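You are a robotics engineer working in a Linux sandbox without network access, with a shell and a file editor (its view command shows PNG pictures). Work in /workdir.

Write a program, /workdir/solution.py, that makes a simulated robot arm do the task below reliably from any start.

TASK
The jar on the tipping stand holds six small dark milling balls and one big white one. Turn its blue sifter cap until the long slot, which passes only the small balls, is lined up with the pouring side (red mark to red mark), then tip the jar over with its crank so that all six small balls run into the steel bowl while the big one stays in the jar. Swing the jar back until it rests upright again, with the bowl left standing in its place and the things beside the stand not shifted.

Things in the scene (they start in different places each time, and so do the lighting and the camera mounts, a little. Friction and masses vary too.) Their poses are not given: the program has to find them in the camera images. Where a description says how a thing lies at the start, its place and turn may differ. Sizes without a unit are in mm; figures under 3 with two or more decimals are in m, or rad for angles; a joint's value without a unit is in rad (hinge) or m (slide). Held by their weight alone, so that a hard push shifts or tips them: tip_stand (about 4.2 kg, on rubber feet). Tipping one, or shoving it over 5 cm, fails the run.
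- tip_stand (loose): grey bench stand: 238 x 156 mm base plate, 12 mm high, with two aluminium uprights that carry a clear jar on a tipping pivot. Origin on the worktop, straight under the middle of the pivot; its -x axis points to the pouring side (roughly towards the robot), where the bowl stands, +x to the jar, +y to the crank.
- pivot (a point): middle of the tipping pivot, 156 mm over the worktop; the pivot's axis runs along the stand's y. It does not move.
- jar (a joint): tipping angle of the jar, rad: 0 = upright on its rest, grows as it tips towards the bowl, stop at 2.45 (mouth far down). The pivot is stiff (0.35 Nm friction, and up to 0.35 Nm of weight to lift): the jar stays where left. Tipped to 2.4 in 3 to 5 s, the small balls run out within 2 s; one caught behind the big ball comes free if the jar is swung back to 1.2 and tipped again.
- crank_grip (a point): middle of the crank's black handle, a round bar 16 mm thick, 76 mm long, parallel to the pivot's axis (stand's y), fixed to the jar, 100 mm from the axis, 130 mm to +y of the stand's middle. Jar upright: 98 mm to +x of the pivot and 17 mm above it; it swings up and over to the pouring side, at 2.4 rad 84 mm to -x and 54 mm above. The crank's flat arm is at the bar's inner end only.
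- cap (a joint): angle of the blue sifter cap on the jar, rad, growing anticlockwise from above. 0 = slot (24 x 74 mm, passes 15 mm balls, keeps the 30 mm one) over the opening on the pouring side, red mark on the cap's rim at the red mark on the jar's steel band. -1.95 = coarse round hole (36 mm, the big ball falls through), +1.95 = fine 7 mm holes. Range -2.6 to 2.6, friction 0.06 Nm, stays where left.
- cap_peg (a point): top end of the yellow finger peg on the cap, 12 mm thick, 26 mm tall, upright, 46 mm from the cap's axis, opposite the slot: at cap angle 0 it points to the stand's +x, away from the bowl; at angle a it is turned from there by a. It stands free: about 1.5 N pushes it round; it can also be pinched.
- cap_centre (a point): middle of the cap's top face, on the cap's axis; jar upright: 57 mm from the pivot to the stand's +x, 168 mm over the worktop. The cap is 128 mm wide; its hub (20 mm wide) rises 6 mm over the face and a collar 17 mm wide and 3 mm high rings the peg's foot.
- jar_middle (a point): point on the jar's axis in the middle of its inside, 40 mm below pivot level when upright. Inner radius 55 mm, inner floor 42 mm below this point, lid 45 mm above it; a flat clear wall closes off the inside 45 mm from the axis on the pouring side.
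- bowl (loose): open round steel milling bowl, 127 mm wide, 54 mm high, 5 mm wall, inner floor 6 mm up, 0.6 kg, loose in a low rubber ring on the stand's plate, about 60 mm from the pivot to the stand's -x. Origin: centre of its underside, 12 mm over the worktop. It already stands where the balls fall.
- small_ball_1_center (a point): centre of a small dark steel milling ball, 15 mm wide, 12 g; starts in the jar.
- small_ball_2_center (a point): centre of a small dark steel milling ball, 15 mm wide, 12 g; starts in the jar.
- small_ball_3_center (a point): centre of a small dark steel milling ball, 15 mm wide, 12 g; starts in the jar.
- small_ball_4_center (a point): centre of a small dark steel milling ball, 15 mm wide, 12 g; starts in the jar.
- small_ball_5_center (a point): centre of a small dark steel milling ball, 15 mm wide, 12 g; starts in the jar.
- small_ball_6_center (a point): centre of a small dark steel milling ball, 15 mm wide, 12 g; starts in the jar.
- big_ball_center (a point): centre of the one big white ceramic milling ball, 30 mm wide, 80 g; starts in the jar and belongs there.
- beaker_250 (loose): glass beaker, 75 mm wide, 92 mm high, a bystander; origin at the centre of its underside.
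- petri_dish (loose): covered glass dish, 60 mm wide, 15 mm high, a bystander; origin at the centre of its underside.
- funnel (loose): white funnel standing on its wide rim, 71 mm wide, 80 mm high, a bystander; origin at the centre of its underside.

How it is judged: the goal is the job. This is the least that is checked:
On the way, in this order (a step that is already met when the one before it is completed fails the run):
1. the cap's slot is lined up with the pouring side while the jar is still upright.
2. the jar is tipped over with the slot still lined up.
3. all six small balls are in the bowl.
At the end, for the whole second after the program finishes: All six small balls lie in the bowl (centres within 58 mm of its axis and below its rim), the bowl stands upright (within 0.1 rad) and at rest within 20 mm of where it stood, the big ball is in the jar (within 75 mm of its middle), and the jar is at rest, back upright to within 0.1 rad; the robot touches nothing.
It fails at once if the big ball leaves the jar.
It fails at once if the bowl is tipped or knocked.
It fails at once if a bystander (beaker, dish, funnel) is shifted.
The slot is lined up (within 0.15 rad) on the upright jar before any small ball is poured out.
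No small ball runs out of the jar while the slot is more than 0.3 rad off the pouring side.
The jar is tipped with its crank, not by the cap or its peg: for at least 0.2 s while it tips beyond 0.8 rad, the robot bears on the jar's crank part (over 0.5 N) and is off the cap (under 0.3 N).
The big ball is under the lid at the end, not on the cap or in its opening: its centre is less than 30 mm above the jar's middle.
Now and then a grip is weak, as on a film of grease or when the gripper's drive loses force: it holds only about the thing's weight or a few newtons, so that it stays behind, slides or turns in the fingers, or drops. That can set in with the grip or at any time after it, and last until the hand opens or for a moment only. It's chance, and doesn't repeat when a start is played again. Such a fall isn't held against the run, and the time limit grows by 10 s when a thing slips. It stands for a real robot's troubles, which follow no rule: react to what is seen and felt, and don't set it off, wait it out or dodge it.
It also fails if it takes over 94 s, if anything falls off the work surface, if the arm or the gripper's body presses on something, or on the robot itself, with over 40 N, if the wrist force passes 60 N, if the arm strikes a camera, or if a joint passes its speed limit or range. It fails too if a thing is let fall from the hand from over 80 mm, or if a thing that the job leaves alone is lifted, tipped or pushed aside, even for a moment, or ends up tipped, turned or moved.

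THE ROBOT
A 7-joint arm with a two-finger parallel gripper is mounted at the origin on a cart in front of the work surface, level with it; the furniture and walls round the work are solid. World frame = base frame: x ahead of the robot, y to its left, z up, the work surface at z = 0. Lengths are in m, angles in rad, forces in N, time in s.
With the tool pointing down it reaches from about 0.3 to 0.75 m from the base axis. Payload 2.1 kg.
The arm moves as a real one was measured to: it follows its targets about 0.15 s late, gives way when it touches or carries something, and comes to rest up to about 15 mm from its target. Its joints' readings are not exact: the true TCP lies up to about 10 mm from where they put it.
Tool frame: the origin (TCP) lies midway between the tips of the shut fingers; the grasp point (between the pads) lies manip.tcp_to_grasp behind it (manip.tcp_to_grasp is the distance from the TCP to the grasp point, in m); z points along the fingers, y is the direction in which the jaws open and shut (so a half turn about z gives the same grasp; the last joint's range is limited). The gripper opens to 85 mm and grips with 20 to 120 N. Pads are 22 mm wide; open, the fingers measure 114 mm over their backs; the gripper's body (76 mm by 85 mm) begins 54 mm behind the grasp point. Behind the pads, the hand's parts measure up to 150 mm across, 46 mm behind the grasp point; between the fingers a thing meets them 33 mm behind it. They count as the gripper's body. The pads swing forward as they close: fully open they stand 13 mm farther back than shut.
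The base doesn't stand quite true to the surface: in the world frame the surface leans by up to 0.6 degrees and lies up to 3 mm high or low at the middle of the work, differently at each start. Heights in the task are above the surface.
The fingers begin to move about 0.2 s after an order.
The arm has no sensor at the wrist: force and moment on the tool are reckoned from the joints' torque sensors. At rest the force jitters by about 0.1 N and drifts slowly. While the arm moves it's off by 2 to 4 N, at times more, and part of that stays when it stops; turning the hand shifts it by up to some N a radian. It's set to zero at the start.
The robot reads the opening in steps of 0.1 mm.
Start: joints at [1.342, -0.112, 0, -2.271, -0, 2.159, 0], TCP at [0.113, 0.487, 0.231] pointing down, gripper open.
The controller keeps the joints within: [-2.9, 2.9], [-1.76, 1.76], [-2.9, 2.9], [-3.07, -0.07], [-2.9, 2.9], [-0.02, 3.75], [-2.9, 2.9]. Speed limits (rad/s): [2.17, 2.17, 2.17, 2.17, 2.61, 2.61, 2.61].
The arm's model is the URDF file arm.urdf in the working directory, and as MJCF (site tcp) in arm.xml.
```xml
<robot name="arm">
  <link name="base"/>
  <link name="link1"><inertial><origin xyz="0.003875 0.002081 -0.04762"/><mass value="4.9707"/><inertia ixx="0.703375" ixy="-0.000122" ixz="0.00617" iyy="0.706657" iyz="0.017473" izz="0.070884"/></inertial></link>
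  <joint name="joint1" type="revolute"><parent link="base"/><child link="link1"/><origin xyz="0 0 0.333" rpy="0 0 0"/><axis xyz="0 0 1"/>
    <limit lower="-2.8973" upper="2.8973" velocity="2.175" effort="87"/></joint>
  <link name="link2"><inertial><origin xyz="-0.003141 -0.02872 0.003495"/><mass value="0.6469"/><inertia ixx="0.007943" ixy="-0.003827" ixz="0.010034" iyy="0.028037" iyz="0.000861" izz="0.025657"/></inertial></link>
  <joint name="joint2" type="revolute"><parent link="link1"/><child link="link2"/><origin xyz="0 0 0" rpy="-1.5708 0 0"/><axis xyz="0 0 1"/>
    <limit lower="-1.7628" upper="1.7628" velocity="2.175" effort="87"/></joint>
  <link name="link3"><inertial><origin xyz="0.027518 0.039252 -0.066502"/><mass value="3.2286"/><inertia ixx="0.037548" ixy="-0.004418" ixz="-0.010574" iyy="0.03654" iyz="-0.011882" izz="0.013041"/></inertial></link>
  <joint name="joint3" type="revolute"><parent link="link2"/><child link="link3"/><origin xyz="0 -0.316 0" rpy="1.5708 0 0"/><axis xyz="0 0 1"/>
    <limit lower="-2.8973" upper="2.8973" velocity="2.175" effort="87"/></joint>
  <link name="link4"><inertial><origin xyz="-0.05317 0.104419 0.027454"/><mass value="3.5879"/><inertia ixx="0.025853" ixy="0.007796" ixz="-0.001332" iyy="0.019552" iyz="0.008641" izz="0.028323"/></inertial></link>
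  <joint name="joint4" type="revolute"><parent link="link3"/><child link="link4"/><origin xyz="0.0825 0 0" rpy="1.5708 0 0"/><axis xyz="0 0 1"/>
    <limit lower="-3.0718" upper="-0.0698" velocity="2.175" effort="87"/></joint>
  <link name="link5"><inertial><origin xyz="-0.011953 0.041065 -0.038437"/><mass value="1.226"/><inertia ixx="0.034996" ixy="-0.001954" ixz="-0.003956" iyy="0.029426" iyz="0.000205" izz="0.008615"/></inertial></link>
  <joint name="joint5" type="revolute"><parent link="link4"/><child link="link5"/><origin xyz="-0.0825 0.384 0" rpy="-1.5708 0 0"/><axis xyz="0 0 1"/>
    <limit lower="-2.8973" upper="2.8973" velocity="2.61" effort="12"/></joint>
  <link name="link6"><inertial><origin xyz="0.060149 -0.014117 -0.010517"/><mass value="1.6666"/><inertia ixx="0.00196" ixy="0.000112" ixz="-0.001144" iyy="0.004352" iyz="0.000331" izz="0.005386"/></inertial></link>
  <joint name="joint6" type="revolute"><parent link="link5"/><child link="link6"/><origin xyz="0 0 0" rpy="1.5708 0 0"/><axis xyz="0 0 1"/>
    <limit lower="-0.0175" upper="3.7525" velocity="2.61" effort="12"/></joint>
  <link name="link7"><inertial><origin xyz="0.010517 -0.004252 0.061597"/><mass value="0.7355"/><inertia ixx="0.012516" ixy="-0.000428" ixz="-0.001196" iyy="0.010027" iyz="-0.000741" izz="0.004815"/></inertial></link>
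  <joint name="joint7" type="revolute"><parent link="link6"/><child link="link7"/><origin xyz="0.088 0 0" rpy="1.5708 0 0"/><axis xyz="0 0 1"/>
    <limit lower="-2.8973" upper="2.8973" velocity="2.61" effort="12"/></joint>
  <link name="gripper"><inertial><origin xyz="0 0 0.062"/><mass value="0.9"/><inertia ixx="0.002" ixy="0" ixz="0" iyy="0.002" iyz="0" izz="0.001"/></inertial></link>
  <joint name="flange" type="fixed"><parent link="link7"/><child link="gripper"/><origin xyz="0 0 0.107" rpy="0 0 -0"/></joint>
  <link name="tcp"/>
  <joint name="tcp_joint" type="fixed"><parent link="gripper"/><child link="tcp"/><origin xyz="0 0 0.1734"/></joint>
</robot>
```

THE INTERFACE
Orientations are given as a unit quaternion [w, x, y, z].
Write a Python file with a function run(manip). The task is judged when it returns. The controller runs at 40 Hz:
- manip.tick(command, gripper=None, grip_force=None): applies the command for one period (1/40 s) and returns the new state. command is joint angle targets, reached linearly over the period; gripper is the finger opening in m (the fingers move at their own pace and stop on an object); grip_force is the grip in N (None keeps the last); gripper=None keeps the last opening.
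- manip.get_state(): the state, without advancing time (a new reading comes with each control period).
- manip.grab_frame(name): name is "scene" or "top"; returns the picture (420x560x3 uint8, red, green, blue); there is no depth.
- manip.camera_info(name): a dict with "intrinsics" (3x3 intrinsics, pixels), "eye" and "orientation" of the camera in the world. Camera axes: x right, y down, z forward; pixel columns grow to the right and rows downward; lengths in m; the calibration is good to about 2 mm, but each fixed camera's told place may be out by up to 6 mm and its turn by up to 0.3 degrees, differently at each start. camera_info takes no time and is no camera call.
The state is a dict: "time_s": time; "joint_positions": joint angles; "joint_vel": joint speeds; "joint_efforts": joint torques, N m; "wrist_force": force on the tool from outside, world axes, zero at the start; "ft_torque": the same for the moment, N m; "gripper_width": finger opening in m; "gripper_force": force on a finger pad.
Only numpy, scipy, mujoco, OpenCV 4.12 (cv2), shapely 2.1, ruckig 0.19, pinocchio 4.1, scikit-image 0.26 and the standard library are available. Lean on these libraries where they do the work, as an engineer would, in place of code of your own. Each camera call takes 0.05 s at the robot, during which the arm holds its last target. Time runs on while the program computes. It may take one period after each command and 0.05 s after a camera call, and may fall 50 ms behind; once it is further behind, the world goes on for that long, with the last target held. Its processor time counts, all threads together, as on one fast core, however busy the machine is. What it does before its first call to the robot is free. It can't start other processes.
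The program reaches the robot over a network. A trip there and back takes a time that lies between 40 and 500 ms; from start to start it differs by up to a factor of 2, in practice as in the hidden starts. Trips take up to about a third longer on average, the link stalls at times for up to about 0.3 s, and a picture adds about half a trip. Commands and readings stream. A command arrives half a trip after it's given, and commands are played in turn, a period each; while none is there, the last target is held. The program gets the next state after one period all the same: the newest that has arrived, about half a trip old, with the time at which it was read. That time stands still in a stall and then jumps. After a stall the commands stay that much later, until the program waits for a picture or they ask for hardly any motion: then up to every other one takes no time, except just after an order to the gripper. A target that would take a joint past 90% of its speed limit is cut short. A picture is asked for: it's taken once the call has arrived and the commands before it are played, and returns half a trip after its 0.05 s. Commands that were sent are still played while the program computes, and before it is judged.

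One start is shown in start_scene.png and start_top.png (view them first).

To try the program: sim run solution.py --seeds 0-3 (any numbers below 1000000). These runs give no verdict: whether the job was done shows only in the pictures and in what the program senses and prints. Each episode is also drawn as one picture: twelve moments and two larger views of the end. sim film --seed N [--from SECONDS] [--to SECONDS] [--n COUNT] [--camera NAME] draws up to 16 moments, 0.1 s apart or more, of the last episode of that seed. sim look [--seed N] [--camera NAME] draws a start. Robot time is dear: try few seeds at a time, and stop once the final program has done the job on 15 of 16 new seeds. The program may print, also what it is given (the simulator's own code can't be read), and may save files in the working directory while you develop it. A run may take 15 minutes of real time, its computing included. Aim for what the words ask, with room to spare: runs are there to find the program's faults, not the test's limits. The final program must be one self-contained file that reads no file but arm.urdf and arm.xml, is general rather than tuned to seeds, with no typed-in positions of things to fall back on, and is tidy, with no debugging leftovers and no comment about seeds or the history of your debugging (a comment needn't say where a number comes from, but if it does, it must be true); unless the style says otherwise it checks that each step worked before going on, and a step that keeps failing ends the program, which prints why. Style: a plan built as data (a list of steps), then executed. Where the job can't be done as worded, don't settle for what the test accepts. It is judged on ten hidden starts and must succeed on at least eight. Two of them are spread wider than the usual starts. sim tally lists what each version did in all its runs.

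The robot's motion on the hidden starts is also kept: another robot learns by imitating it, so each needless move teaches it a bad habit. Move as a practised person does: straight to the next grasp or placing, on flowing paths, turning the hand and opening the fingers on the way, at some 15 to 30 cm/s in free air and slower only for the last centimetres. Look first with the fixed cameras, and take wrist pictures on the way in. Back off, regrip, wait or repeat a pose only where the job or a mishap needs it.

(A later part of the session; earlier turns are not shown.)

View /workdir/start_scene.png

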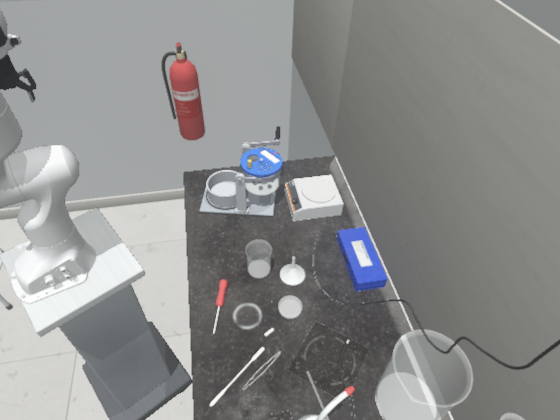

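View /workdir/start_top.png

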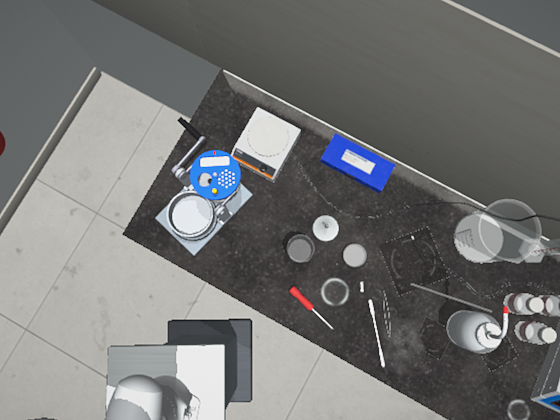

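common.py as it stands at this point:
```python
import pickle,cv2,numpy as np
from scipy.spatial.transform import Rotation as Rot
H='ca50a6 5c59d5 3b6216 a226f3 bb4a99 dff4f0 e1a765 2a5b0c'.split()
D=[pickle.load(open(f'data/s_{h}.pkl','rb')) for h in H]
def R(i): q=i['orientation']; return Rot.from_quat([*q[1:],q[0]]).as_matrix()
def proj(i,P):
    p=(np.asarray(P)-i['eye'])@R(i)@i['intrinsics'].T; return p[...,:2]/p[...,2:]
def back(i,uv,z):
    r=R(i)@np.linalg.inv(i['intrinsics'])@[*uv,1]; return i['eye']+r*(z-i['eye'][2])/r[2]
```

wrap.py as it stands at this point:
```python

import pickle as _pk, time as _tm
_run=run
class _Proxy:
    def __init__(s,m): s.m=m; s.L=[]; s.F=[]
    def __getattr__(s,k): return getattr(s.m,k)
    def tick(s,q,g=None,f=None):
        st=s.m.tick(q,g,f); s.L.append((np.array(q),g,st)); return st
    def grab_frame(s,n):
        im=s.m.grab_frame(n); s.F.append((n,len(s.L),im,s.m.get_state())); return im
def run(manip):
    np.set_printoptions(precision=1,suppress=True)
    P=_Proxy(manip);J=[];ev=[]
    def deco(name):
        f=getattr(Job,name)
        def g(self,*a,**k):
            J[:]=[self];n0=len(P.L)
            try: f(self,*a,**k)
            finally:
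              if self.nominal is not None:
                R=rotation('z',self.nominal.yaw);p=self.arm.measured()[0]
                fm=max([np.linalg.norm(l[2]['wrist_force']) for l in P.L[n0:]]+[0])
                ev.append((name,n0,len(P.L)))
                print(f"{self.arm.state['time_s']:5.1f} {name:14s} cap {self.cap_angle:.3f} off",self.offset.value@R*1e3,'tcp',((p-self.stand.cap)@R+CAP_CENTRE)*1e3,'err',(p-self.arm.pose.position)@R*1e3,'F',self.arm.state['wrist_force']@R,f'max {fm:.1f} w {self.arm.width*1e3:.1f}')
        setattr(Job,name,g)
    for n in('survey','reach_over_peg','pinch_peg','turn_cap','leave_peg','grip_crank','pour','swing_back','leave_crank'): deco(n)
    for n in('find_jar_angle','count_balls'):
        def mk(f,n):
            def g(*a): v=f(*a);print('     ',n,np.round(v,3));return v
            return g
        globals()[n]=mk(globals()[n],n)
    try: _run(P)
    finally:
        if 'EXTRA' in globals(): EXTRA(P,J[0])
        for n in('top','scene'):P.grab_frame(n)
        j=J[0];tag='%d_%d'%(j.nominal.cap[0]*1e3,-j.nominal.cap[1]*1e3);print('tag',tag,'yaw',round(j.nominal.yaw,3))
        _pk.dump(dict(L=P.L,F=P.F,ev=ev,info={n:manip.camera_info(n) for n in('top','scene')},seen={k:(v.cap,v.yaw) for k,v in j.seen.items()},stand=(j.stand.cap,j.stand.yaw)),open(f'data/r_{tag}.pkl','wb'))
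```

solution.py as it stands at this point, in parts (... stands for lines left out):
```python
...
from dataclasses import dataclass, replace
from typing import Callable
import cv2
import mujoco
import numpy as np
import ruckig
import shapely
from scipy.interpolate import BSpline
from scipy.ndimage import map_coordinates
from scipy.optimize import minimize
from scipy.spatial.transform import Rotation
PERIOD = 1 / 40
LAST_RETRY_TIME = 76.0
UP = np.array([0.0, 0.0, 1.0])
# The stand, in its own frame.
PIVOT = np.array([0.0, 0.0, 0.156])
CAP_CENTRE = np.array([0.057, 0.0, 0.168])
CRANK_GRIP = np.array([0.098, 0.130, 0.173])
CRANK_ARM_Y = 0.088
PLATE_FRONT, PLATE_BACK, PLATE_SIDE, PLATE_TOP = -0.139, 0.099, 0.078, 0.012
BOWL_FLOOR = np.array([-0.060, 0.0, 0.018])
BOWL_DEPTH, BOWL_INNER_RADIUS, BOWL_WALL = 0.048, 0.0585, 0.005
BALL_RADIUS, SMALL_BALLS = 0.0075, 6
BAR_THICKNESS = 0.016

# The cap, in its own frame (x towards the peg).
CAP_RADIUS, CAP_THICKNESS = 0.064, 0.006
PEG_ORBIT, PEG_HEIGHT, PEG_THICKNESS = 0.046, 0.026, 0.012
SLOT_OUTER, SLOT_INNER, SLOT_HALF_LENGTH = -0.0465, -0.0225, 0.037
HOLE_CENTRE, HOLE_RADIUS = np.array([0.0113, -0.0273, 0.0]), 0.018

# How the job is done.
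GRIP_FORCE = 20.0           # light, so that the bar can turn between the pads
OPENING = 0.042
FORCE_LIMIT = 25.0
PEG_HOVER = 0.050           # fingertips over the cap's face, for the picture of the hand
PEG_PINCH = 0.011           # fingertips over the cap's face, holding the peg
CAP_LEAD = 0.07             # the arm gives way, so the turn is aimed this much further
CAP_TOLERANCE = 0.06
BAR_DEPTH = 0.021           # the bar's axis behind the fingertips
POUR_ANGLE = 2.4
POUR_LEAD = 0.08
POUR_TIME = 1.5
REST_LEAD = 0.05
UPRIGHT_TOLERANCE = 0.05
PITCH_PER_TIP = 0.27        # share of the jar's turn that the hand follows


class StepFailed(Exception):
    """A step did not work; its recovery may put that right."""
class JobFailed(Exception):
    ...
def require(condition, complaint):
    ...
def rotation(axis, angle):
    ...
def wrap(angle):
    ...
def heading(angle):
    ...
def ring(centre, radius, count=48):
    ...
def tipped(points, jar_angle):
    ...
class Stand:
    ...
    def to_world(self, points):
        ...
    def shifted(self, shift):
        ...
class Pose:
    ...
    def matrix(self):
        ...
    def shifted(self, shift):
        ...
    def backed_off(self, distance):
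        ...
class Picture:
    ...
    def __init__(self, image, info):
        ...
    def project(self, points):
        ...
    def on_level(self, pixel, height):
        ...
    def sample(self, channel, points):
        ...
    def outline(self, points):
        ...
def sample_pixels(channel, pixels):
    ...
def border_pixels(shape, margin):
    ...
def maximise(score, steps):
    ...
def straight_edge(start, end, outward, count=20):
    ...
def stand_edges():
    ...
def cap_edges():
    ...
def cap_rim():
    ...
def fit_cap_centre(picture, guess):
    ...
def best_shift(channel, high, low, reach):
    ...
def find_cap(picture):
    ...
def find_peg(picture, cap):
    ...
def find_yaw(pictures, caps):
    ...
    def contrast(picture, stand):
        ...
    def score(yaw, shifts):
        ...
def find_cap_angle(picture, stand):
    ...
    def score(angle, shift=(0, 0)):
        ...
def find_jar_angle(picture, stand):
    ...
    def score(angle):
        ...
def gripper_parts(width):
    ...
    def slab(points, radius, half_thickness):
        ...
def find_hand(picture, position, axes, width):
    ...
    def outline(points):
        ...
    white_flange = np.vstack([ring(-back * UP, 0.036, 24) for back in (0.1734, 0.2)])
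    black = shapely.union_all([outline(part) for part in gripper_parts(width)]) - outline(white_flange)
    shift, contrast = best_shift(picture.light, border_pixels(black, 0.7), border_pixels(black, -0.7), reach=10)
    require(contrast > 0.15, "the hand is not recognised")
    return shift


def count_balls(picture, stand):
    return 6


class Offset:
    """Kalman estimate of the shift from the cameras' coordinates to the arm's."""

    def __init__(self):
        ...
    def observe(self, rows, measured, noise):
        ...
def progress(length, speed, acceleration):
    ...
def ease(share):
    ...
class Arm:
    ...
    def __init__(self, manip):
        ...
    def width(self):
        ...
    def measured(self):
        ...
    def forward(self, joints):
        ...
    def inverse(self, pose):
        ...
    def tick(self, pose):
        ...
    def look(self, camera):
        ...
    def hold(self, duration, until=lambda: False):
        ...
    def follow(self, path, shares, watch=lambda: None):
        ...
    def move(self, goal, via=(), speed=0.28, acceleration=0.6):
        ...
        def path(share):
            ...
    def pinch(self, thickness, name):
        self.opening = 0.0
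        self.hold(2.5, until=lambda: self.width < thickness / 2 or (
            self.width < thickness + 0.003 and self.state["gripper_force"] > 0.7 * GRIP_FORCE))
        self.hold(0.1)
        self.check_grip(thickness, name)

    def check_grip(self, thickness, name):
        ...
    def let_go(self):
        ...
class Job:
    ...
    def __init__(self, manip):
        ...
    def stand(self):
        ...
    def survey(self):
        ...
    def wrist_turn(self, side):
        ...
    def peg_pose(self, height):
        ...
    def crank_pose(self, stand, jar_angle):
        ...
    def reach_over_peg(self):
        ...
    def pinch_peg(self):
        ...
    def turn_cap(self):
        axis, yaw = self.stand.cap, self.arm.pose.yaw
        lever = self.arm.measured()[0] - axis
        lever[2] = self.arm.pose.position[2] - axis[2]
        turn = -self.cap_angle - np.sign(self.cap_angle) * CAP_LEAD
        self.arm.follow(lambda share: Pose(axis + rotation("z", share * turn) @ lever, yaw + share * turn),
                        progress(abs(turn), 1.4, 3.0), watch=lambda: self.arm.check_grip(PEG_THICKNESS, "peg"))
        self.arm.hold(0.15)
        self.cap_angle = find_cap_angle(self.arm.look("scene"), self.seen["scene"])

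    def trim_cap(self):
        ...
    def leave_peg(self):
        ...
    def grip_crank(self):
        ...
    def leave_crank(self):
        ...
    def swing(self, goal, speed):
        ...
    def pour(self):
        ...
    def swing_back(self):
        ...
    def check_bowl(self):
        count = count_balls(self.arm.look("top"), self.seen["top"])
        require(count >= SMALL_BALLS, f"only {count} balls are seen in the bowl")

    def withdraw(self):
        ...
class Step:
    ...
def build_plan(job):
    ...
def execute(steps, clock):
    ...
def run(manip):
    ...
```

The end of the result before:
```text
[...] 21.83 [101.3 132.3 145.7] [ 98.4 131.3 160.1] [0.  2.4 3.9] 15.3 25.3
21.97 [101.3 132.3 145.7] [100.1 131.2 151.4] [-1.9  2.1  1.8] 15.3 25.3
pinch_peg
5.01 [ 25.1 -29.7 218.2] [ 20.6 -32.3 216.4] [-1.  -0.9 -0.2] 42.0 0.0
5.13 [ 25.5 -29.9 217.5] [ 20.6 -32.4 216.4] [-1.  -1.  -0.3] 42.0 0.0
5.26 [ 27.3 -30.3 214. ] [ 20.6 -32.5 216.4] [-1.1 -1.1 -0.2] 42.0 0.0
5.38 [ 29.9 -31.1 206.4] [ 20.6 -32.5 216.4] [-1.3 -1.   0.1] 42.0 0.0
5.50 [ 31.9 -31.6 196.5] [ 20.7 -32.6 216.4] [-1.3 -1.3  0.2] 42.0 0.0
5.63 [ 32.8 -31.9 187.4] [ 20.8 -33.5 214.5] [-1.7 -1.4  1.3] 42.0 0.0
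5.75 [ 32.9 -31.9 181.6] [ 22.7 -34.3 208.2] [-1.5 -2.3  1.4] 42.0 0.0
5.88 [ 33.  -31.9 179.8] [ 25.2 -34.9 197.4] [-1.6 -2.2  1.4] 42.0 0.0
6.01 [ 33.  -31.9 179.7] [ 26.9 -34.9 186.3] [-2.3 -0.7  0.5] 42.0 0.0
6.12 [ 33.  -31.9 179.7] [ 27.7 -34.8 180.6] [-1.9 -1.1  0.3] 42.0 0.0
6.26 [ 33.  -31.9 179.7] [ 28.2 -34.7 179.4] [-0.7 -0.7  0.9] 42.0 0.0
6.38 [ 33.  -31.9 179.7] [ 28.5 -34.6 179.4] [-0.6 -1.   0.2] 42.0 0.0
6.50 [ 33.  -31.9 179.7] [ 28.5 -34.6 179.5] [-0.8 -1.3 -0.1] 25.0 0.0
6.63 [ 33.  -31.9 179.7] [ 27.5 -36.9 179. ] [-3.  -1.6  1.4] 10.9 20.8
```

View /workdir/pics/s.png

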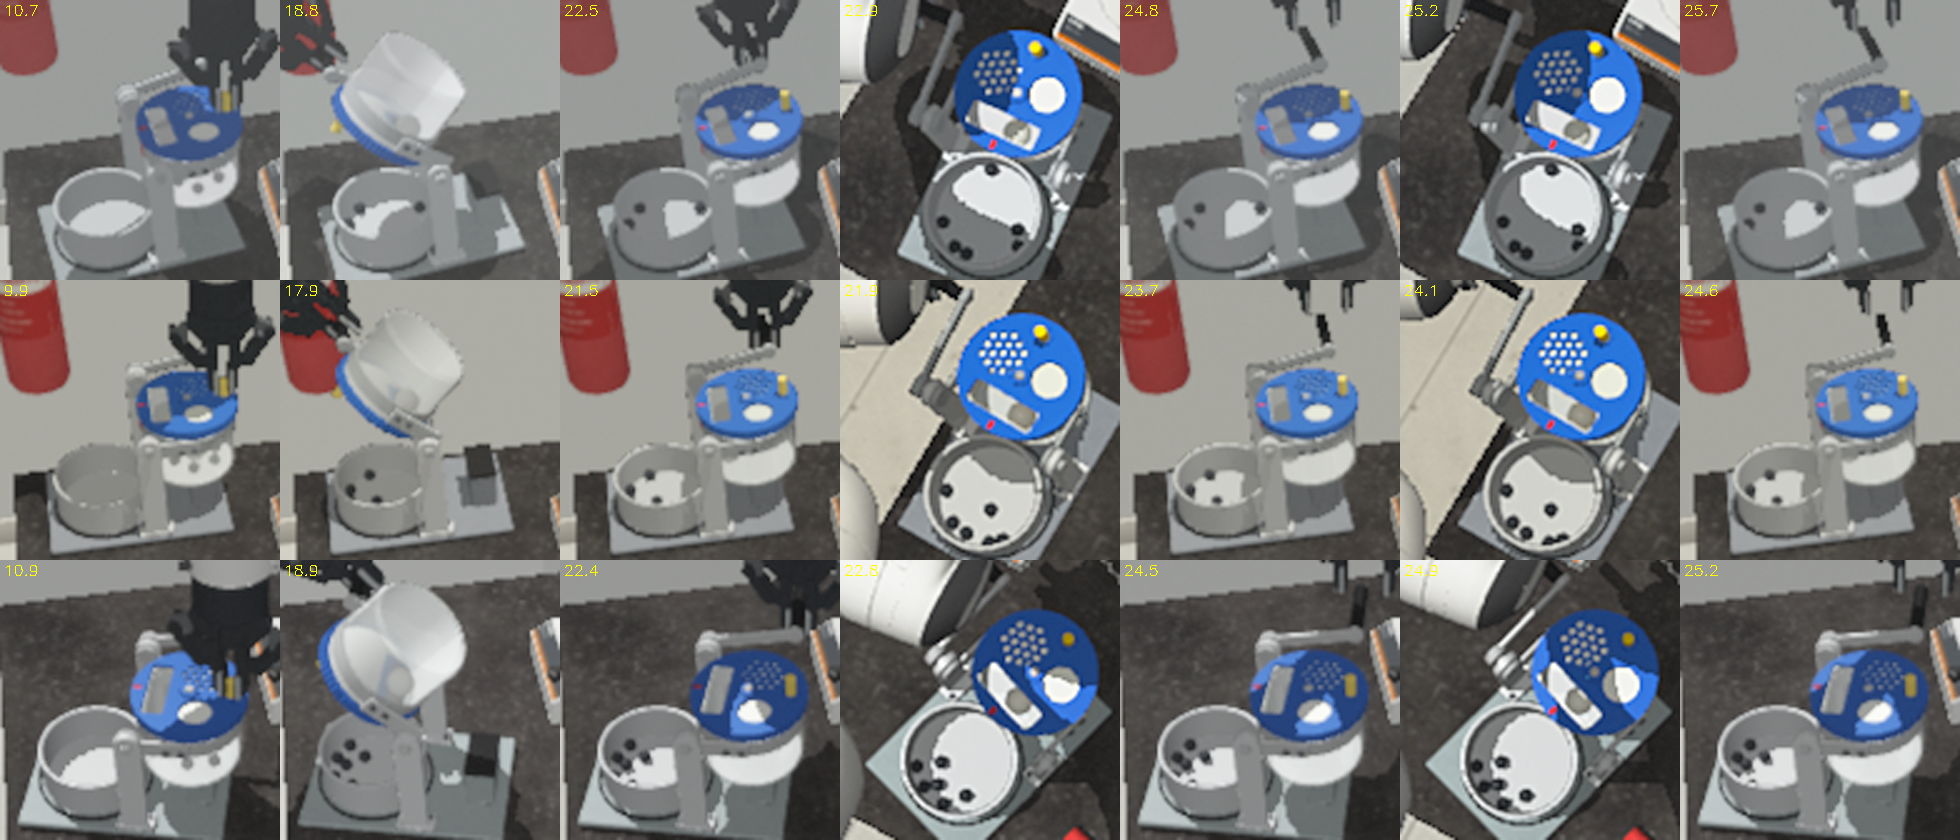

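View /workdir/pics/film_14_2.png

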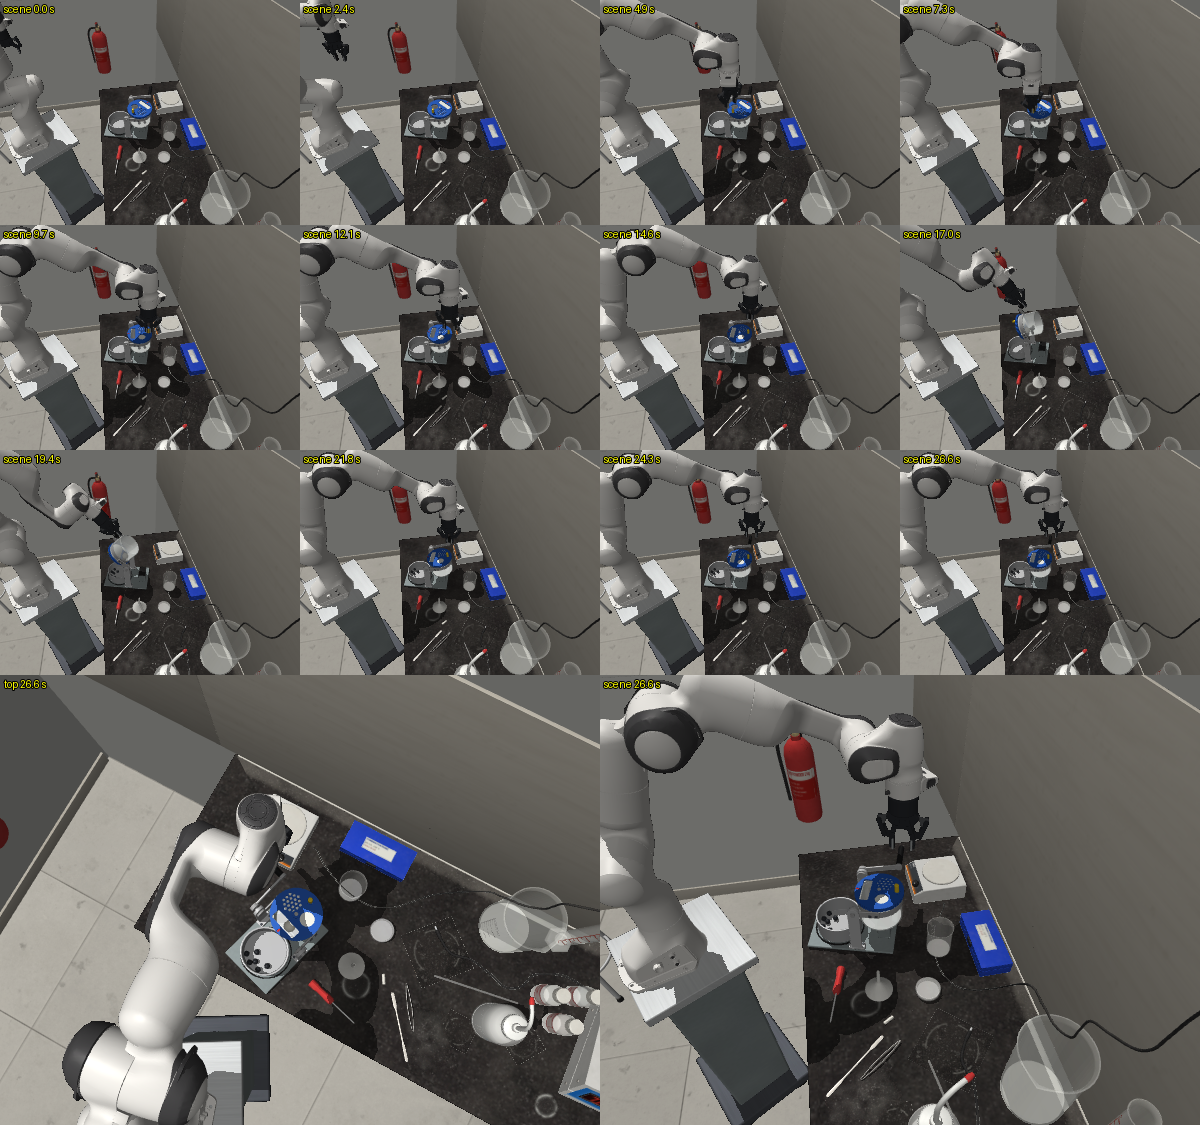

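```bash
cd /workdir; cat > cmp.py <<'E'
import sys,pickle
from solution import *
rows=[]
for tag in sys.argv[1:]:
    d=pickle.load(open(f'data/r_{tag}.pkl','rb'));r=[]
    for n,a,b in(('scene',1,-1),('top',0,-2)):
        S=Stand(*d['seen'][n]);P=[Picture(d['F'][k][2],d['info'][n]) for k in(a,b)]
        x,y=P[0].project(S.to_world(np.array([0,0.04,.13]))).astype(int)
        g=[cv2.resize(np.clip((p.light-3.6)*130,0,255).astype('u1')[y-56:y+56,x-56:x+56],(560,560),interpolation=cv2.INTER_CUBIC) for p in P]
        r.append(np.dstack([g[0],g[1],g[1]]))
        c=[fit_cap_centre(p,S.cap)[0] for p in P];print(tag,n,((c[1]-c[0])@rotation('z',S.yaw)*1e3).round(1))
    rows.append(np.vstack(r))
cv2.imwrite('pics/c.png',np.hstack(rows)[...,::-1])
E
python3 cmp.py 576_158 613_75 459_313
```

View /workdir/pics/c.png

```text
576_158 scene [0. 0. 0.]
576_158 top [-0.2  0.3  0. ]
613_75 scene [0.4 2.7 0. ]
613_75 top [-0.2  0.3  0. ]
459_313 scene [-0.9  0.5 -0. ]
459_313 top [-0.5 -0.   0. ]
```

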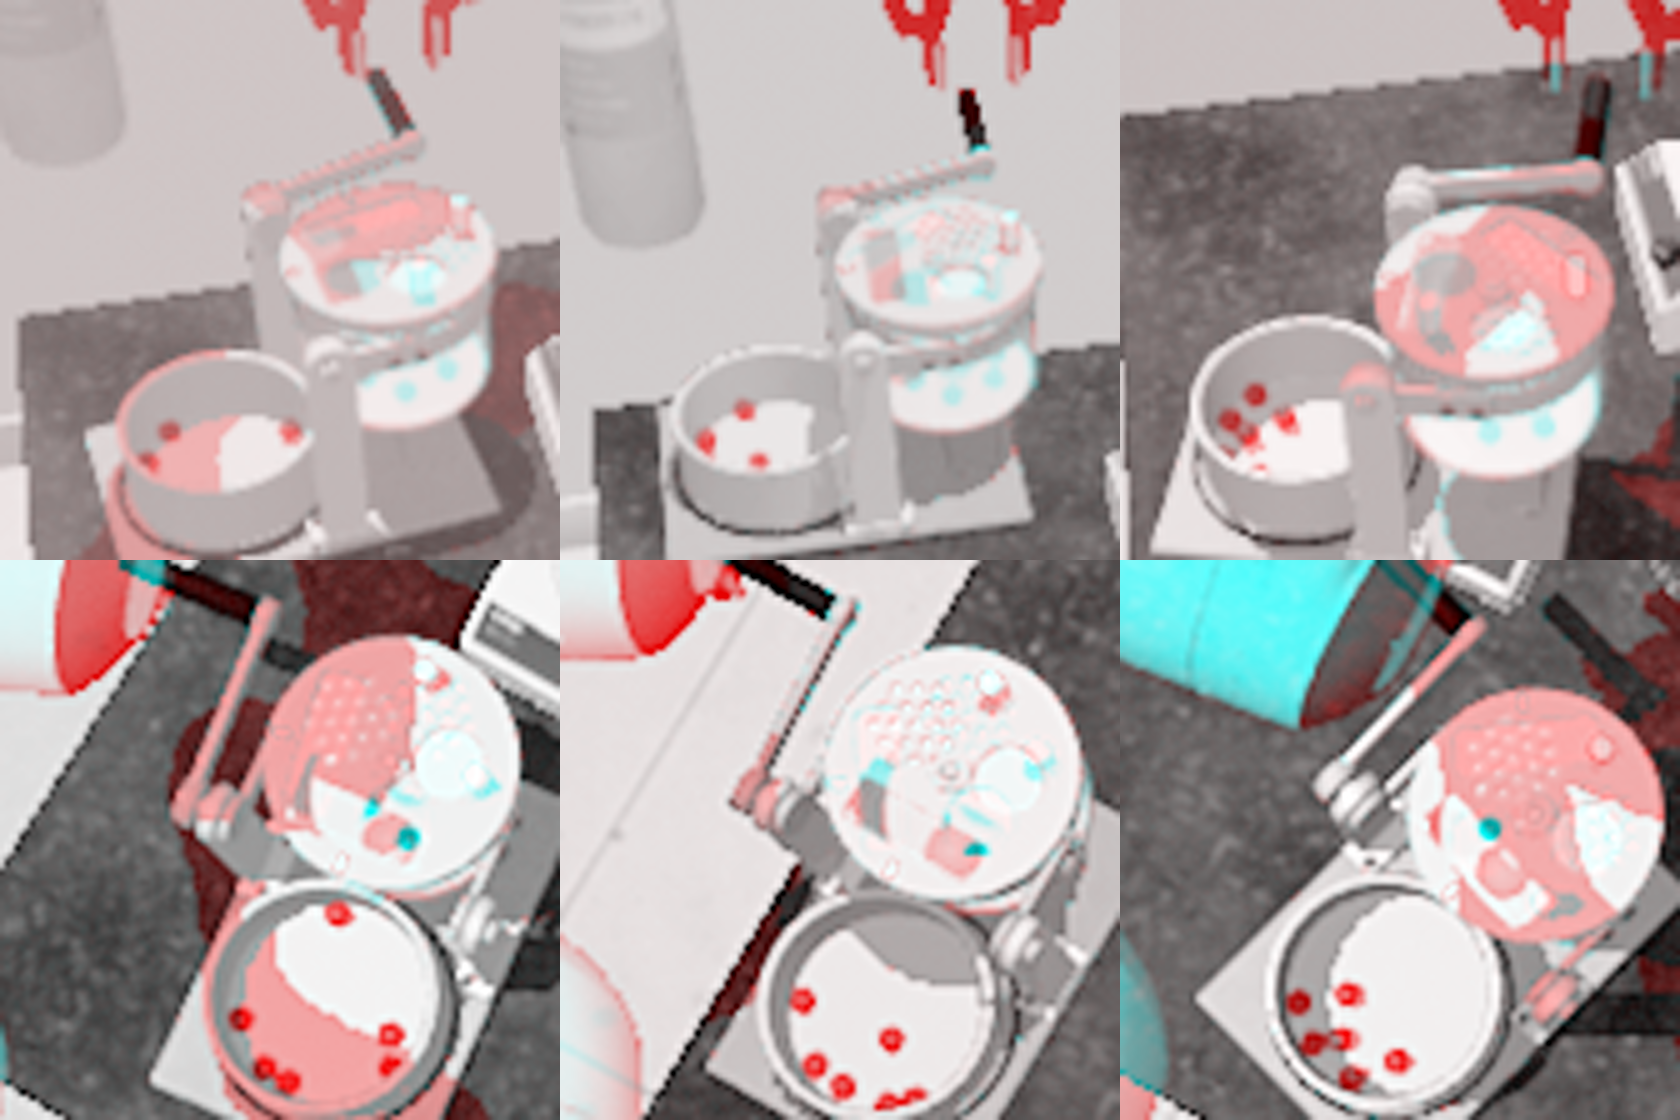

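```bash
cd /workdir; python3 - <<'E'
s=open('solution.py').read()
s=s.replace('''def count_balls(picture, stand):
    return 6
''','''def find_balls(picture, stand):
    """Centres of the dark balls in the bowl, of which its rim may hide the greater part."""
    cell = 0.001
    level = stand.to_world(BOWL_FLOOR + BALL_RADIUS * UP)
    grid = np.dstack([*np.mgrid[-70:71, -70:71] * cell, np.zeros((141, 141))])
    radius = np.linalg.norm(grid, axis=2)
    towards_eye = picture.eye - level - grid
    at_rim = grid + towards_eye * (BOWL_DEPTH - BALL_RADIUS) / towards_eye[..., 2:]
    visible = np.maximum(radius, np.linalg.norm(at_rim[..., :2], axis=2)) < BOWL_INNER_RADIUS + cell
    light = picture.sample(picture.light, level + grid)
    shade = min(np.percentile(light[visible], 25), np.log(130))
    evidence = np.clip((shade - 0.3 - light) / 0.15, -1, 1) * visible

    size = round(2 * BALL_RADIUS / cell)
    disc = cv2.getStructuringElement(cv2.MORPH_ELLIPSE, (size, size)).astype(float)
    free = radius < BOWL_INNER_RADIUS - BALL_RADIUS + 2 * cell
    balls = []
    while free.any():
        support = np.where(free, cv2.filter2D(evidence, -1, disc), 0)
        best = np.unravel_index(support.argmax(), support.shape)
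        if support[best] < 0.08 * disc.sum():
            break
        balls.append(level + grid[best])
        distance = np.linalg.norm(grid - grid[best], axis=2)
        evidence[distance < BALL_RADIUS + cell] = 0
        free &= distance > 1.5 * BALL_RADIUS
    return balls
''')
s=s.replace('count = count_balls(self.arm.look("top"), self.seen["top"])','count = len(find_balls(self.arm.look("top"), self.seen["top"]))')
s=s.replace('BOWL_DEPTH, BOWL_INNER_RADIUS, BOWL_WALL = 0.048, 0.0585, 0.005','BOWL_DEPTH, BOWL_INNER_RADIUS = 0.048, 0.0585')
s=s.replace('CAP_LEAD = 0.07             # the arm gives way, so the turn is aimed this much further\n','')
s=s.replace('turn = -self.cap_angle - np.sign(self.cap_angle) * CAP_LEAD','turn = -self.cap_angle')
s=s.replace('CAP_TOLERANCE = 0.06','CAP_TOLERANCE = 0.07').replace('REST_LEAD = 0.05','REST_LEAD = 0.08').replace('POUR_TIME = 1.5','POUR_TIME = 1.8')
s=s.replace('''        self.opening = 0.0
        self.hold(2.5''','''        for self.opening in np.linspace(self.opening, thickness - 0.004, 16):
            self.tick(self.pose)
        self.opening = 0.0
        self.hold(2.5''')
open('solution.py','w').write(s)
w=open('wrap.py').read().replace("'count_balls'","'find_balls'").replace("np.round(v,3)","len(v) if isinstance(v,list) else np.round(v,3)")
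open('wrap.py','w').write(w)
E
cat > balls.py <<'E'
import sys,pickle,glob,os
from solution import *
r=[]
fs=sorted(glob.glob('data/r_*.pkl'),key=os.path.getmtime)[-int(sys.argv[1]):]
for f in fs:
    d=pickle.load(open(f,'rb'));S=Stand(*d['seen']['top']);out=[]
    T=[x for x in d['F'] if x[0]=='top']
    for n,i,im,st in T:
        p=Picture(im,d['info'][n]);B=find_balls(p,S);out.append(len(B))
    x,y=p.project(S.to_world(np.array([-0.03,0,.08]))).astype(int)
    c=cv2.resize(im[y-40:y+40,x-40:x+40],None,fx=4,fy=4,interpolation=cv2.INTER_CUBIC)
    for b in B: cv2.circle(c,tuple(((p.project(b)-[x-40,y-40]+.5)*4).astype(int).tolist()),2,(255,0,0),-1)
    cv2.putText(c,f[7:-4]+str(out),(3,15),0,.5,(255,255,0));r.append(c)
    v=np.exp(p.sample(p.light,S.to_world(np.vstack([ring(BOWL_FLOOR,k) for k in np.arange(0.01,.052,.002)]))))-10
    print(f,out,np.percentile(v,[1,5,25,50,90]).round())
r+=[r[0]*0]*(-len(r)%6)
cv2.imwrite('pics/b.png',np.vstack([np.hstack(r[i:i+6]) for i in range(0,len(r),6)])[...,::-1])
E
python3 balls.py 3
cat > reach.py <<'E'
from common import D
from solution import *
class M:
    def get_state(s):return s.st
    def tick(s,q,g,f):
        s.Q.append(q.copy());s.st=dict(s.st,joint_positions=q,gripper_width=.014);return s.st
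np.set_printoptions(precision=2,suppress=True,linewidth=200)
for cap in[(.66,-.02),(.68,-.12),(.62,0.0),(.62,-.3),(.52,-.05),(.42,-.2),(.39,-.34),(.48,-.40)]:
  for yaw in(-1.3,-.5,.2):
    for a in(-2.6,2.0):
      m=M();m.st=D[0]['state'];m.Q=[];j=Job(m);j.nominal=Stand(np.r_[cap,.168],yaw);j.cap_angle=a;j.side=min((1,-1),key=j.wrist_turn);st='ok'
      try:
        st='hover';j.arm.move(j.peg_pose(.05));st='turn';j.cap_angle=0;j.arm.move(j.peg_pose(.011));st='crank';j.crank_stand=j.stand;j.arm.move(j.crank_pose(j.stand,0).backed_off(.065));j.arm.move(j.crank_pose(j.stand,0));st='pour';j.swing(2.48,.8);st='ok'
      except StepFailed: pass
      Q=np.array(m.Q)
      if a<0 or st!='ok':print(cap,yaw,a,j.side,st,'r',np.hypot(*j.stand.to_world(CRANK_GRIP)[:2]).round(2),'q4',Q[:,3].min().round(2),Q[:,3].max().round(2),'v',(abs(np.diff(Q,axis=0)).max(0)*40).max().round(2),Q[-1])
E
python3 reach.py
```

```text
data/r_613_75.pkl [0, 6, 6] [ 43.  75. 155. 210. 213.]
data/r_576_158.pkl [0, 6, 6] [ 40.  77. 120. 172. 228.]
data/r_459_313.pkl [0, 6, 6] [ 39.  70. 210. 221. 223.]
(0.66, -0.02) -1.3 -2.6 1 crank r 0.8 q4 -2.49 -0.59 v 3.46 [-0.04  1.02  0.   -0.59 -0.    1.61 -0.31]
(0.66, -0.02) -1.3 2.0 1 crank r 0.8 q4 -2.44 -0.59 v 3.46 [-0.04  1.02  0.   -0.59 -0.    1.61 -0.31]
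(0.66, -0.02) -0.5 -2.6 1 ok r 0.76 q4 -2.52 -1.0 v 1.66 [ 0.36  0.14 -0.   -2.23 -1.08  2.58  0.17]
(0.66, -0.02) -0.5 2.0 -1 pour r 0.76 q4 -2.45 -1.0 v 1.58 [ 0.31  0.15 -0.01 -2.1  -0.65  2.52  2.85]
(0.66, -0.02) 0.2 -2.6 1 ok r 0.68 q4 -2.86 -1.48 v 1.62 [ 0.46 -0.19 -0.27 -2.86  0.17  3.35 -1.77]
(0.68, -0.12) -1.3 -2.6 1 crank r 0.83 q4 -2.54 -0.6 v 5.36 [-0.18  1.03  0.01 -0.6  -0.01  1.63 -0.44]
(0.68, -0.12) -1.3 2.0 1 crank r 0.83 q4 -2.5 -0.6 v 5.36 [-0.17  1.03 -0.   -0.6   0.    1.63 -0.45]
(0.68, -0.12) -0.5 -2.6 1 ok r 0.78 q4 -2.58 -0.79 v 1.65 [ 0.15  0.12 -0.01 -2.28 -1.15  2.73  0.07]
(0.68, -0.12) -0.5 2.0 -1 pour r 0.78 q4 -2.51 -0.79 v 1.59 [ 0.14  0.12 -0.02 -2.21 -0.79  2.68  2.85]
(0.68, -0.12) 0.2 -2.6 1 pour r 0.69 q4 -2.66 -1.3 v 1.91 [ 0.21 -0.17 -0.12 -2.65  1.15  3.09 -2.83]
(0.62, 0.0) -1.3 -2.6 1 ok r 0.76 q4 -2.5 -1.06 v 1.71 [ 0.45  0.73 -0.01 -1.27 -0.67  1.8   0.4 ]
(0.62, 0.0) -0.5 -2.6 1 ok r 0.72 q4 -2.54 -1.31 v 1.67 [ 0.43  0.07  0.   -2.32 -1.08  2.54  0.24]
(0.62, 0.0) -0.5 2.0 -1 pour r 0.72 q4 -2.46 -1.31 v 1.58 [ 0.34  0.08 -0.   -2.16 -0.6   2.49  2.85]
(0.62, 0.0) 0.2 -2.6 1 ok r 0.65 q4 -2.97 -1.69 v 1.63 [ 0.15 -0.29  0.06 -2.97 -0.05  3.35 -1.51]
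(0.62, -0.3) -1.3 -2.6 1 crank r 0.82 q4 -2.71 -0.64 v 4.04 [-0.41  1.01  0.01 -0.64 -0.01  1.64 -0.68]
(0.62, -0.3) -1.3 2.0 -1 crank r 0.82 q4 -2.65 -0.64 v 4.04 [-0.41  1.01  0.   -0.64 -0.    1.64  2.46]
(0.62, -0.3) -0.5 -2.6 1 ok r 0.75 q4 -2.74 -1.14 v 1.64 [-0.3  -0.01 -0.   -2.46 -1.38  3.02 -0.04]
(0.62, -0.3) -0.5 2.0 -1 pour r 0.75 q4 -2.67 -1.14 v 1.6 [-0.29 -0.02  0.   -2.48 -1.09  3.    2.83]
(0.62, -0.3) 0.2 -2.6 1 pour r 0.66 q4 -2.74 -1.35 v 1.61 [-0.39 -0.21 -0.04 -2.57  0.77  2.7  -2.85]
(0.52, -0.05) -1.3 -2.6 1 ok r 0.66 q4 -2.64 -1.67 v 1.74 [ 0.42  0.37  0.   -1.84 -0.73  1.98  0.53]
(0.52, -0.05) -0.5 -2.6 1 ok r 0.62 q4 -2.69 -1.85 v 1.68 [ 0.38 -0.24  0.03 -2.67 -1.14  2.58  0.29]
(0.52, -0.05) -0.5 2.0 -1 pour r 0.62 q4 -2.59 -1.85 v 1.59 [ 0.26 -0.23  0.04 -2.53 -0.62  2.55  2.85]
(0.52, -0.05) 0.2 -2.6 1 pour r 0.54 q4 -3.02 -2.1 v 1.63 [ 0.15 -0.72 -0.02 -3.02  0.06  2.81 -1.68]
(0.52, -0.05) 0.2 2.0 -1 pour r 0.54 q4 -3.02 -2.1 v 1.64 [ 0.15 -0.72 -0.02 -3.02  0.06  2.81  1.46]
(0.42, -0.2) -1.3 -2.6 1 ok r 0.59 q4 -2.87 -1.96 v 1.72 [ 0.17 -0.01  0.01 -2.38 -0.88  2.21  0.52]
(0.42, -0.2) -1.3 2.0 -1 pour r 0.59 q4 -2.79 -1.96 v 1.58 [-0.22  0.02  0.01 -2.18 -0.3   2.29  2.85]
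(0.42, -0.2) -0.5 -2.6 1 pour r 0.53 q4 -3.03 -2.19 v 1.66 [-0.11 -0.74  0.09 -3.03 -0.46  2.74 -0.71]
(0.42, -0.2) -0.5 2.0 -1 pour r 0.53 q4 -3.03 -2.19 v 1.61 [-0.11 -0.74  0.09 -3.03 -0.46  2.74  2.43]
(0.42, -0.2) 0.2 -2.6 1 pour r 0.44 q4 -3.03 -2.27 v 1.61 [-0.3  -0.94 -0.07 -3.03  0.24  2.43 -2.27]
(0.42, -0.2) 0.2 2.0 -1 pour r 0.44 q4 -3.03 -2.27 v 1.67 [-0.3  -0.94 -0.07 -3.03  0.24  2.43  0.87]
(0.39, -0.34) -1.3 -2.6 1 ok r 0.63 q4 -2.96 -1.81 v 1.7 [-0.18 -0.11  0.02 -2.52 -1.03  2.43  0.38]
(0.39, -0.34) -1.3 2.0 -1 pour r 0.63 q4 -2.89 -1.81 v 1.59 [-0.39 -0.08  0.02 -2.31 -0.49  2.42  2.85]
(0.39, -0.34) -0.5 -2.6 1 pour r 0.55 q4 -3.03 -2.12 v 1.64 [-0.46 -0.7   0.02 -3.03 -0.05  2.84 -1.48]
(0.39, -0.34) -0.5 2.0 -1 pour r 0.55 q4 -3.03 -2.12 v 1.63 [-0.46 -0.7   0.02 -3.03 -0.05  2.84  1.67]
(0.39, -0.34) 0.2 -2.6 1 pour r 0.45 q4 -2.98 -2.17 v 1.61 [-0.73 -0.69 -0.09 -2.85  0.42  2.35 -2.85]
(0.48, -0.4) -1.3 -2.6 1 ok r 0.74 q4 -2.89 -1.22 v 1.68 [-0.24  0.15 -0.   -2.2  -1.01  2.45  0.26]
(0.48, -0.4) -1.3 2.0 -1 pour r 0.74 q4 -2.83 -1.22 v 1.58 [-0.37  0.18 -0.01 -2.   -0.52  2.39  2.85]
(0.48, -0.4) -0.5 -2.6 1 ok r 0.65 q4 -2.96 -1.66 v 1.63 [-0.57 -0.27  0.08 -2.96 -0.07  3.35 -1.49]
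(0.48, -0.4) 0.2 -2.6 1 pour r 0.56 q4 -2.91 -1.74 v 1.6 [-0.69 -0.3  -0.05 -2.54  0.49  2.43 -2.85]
```

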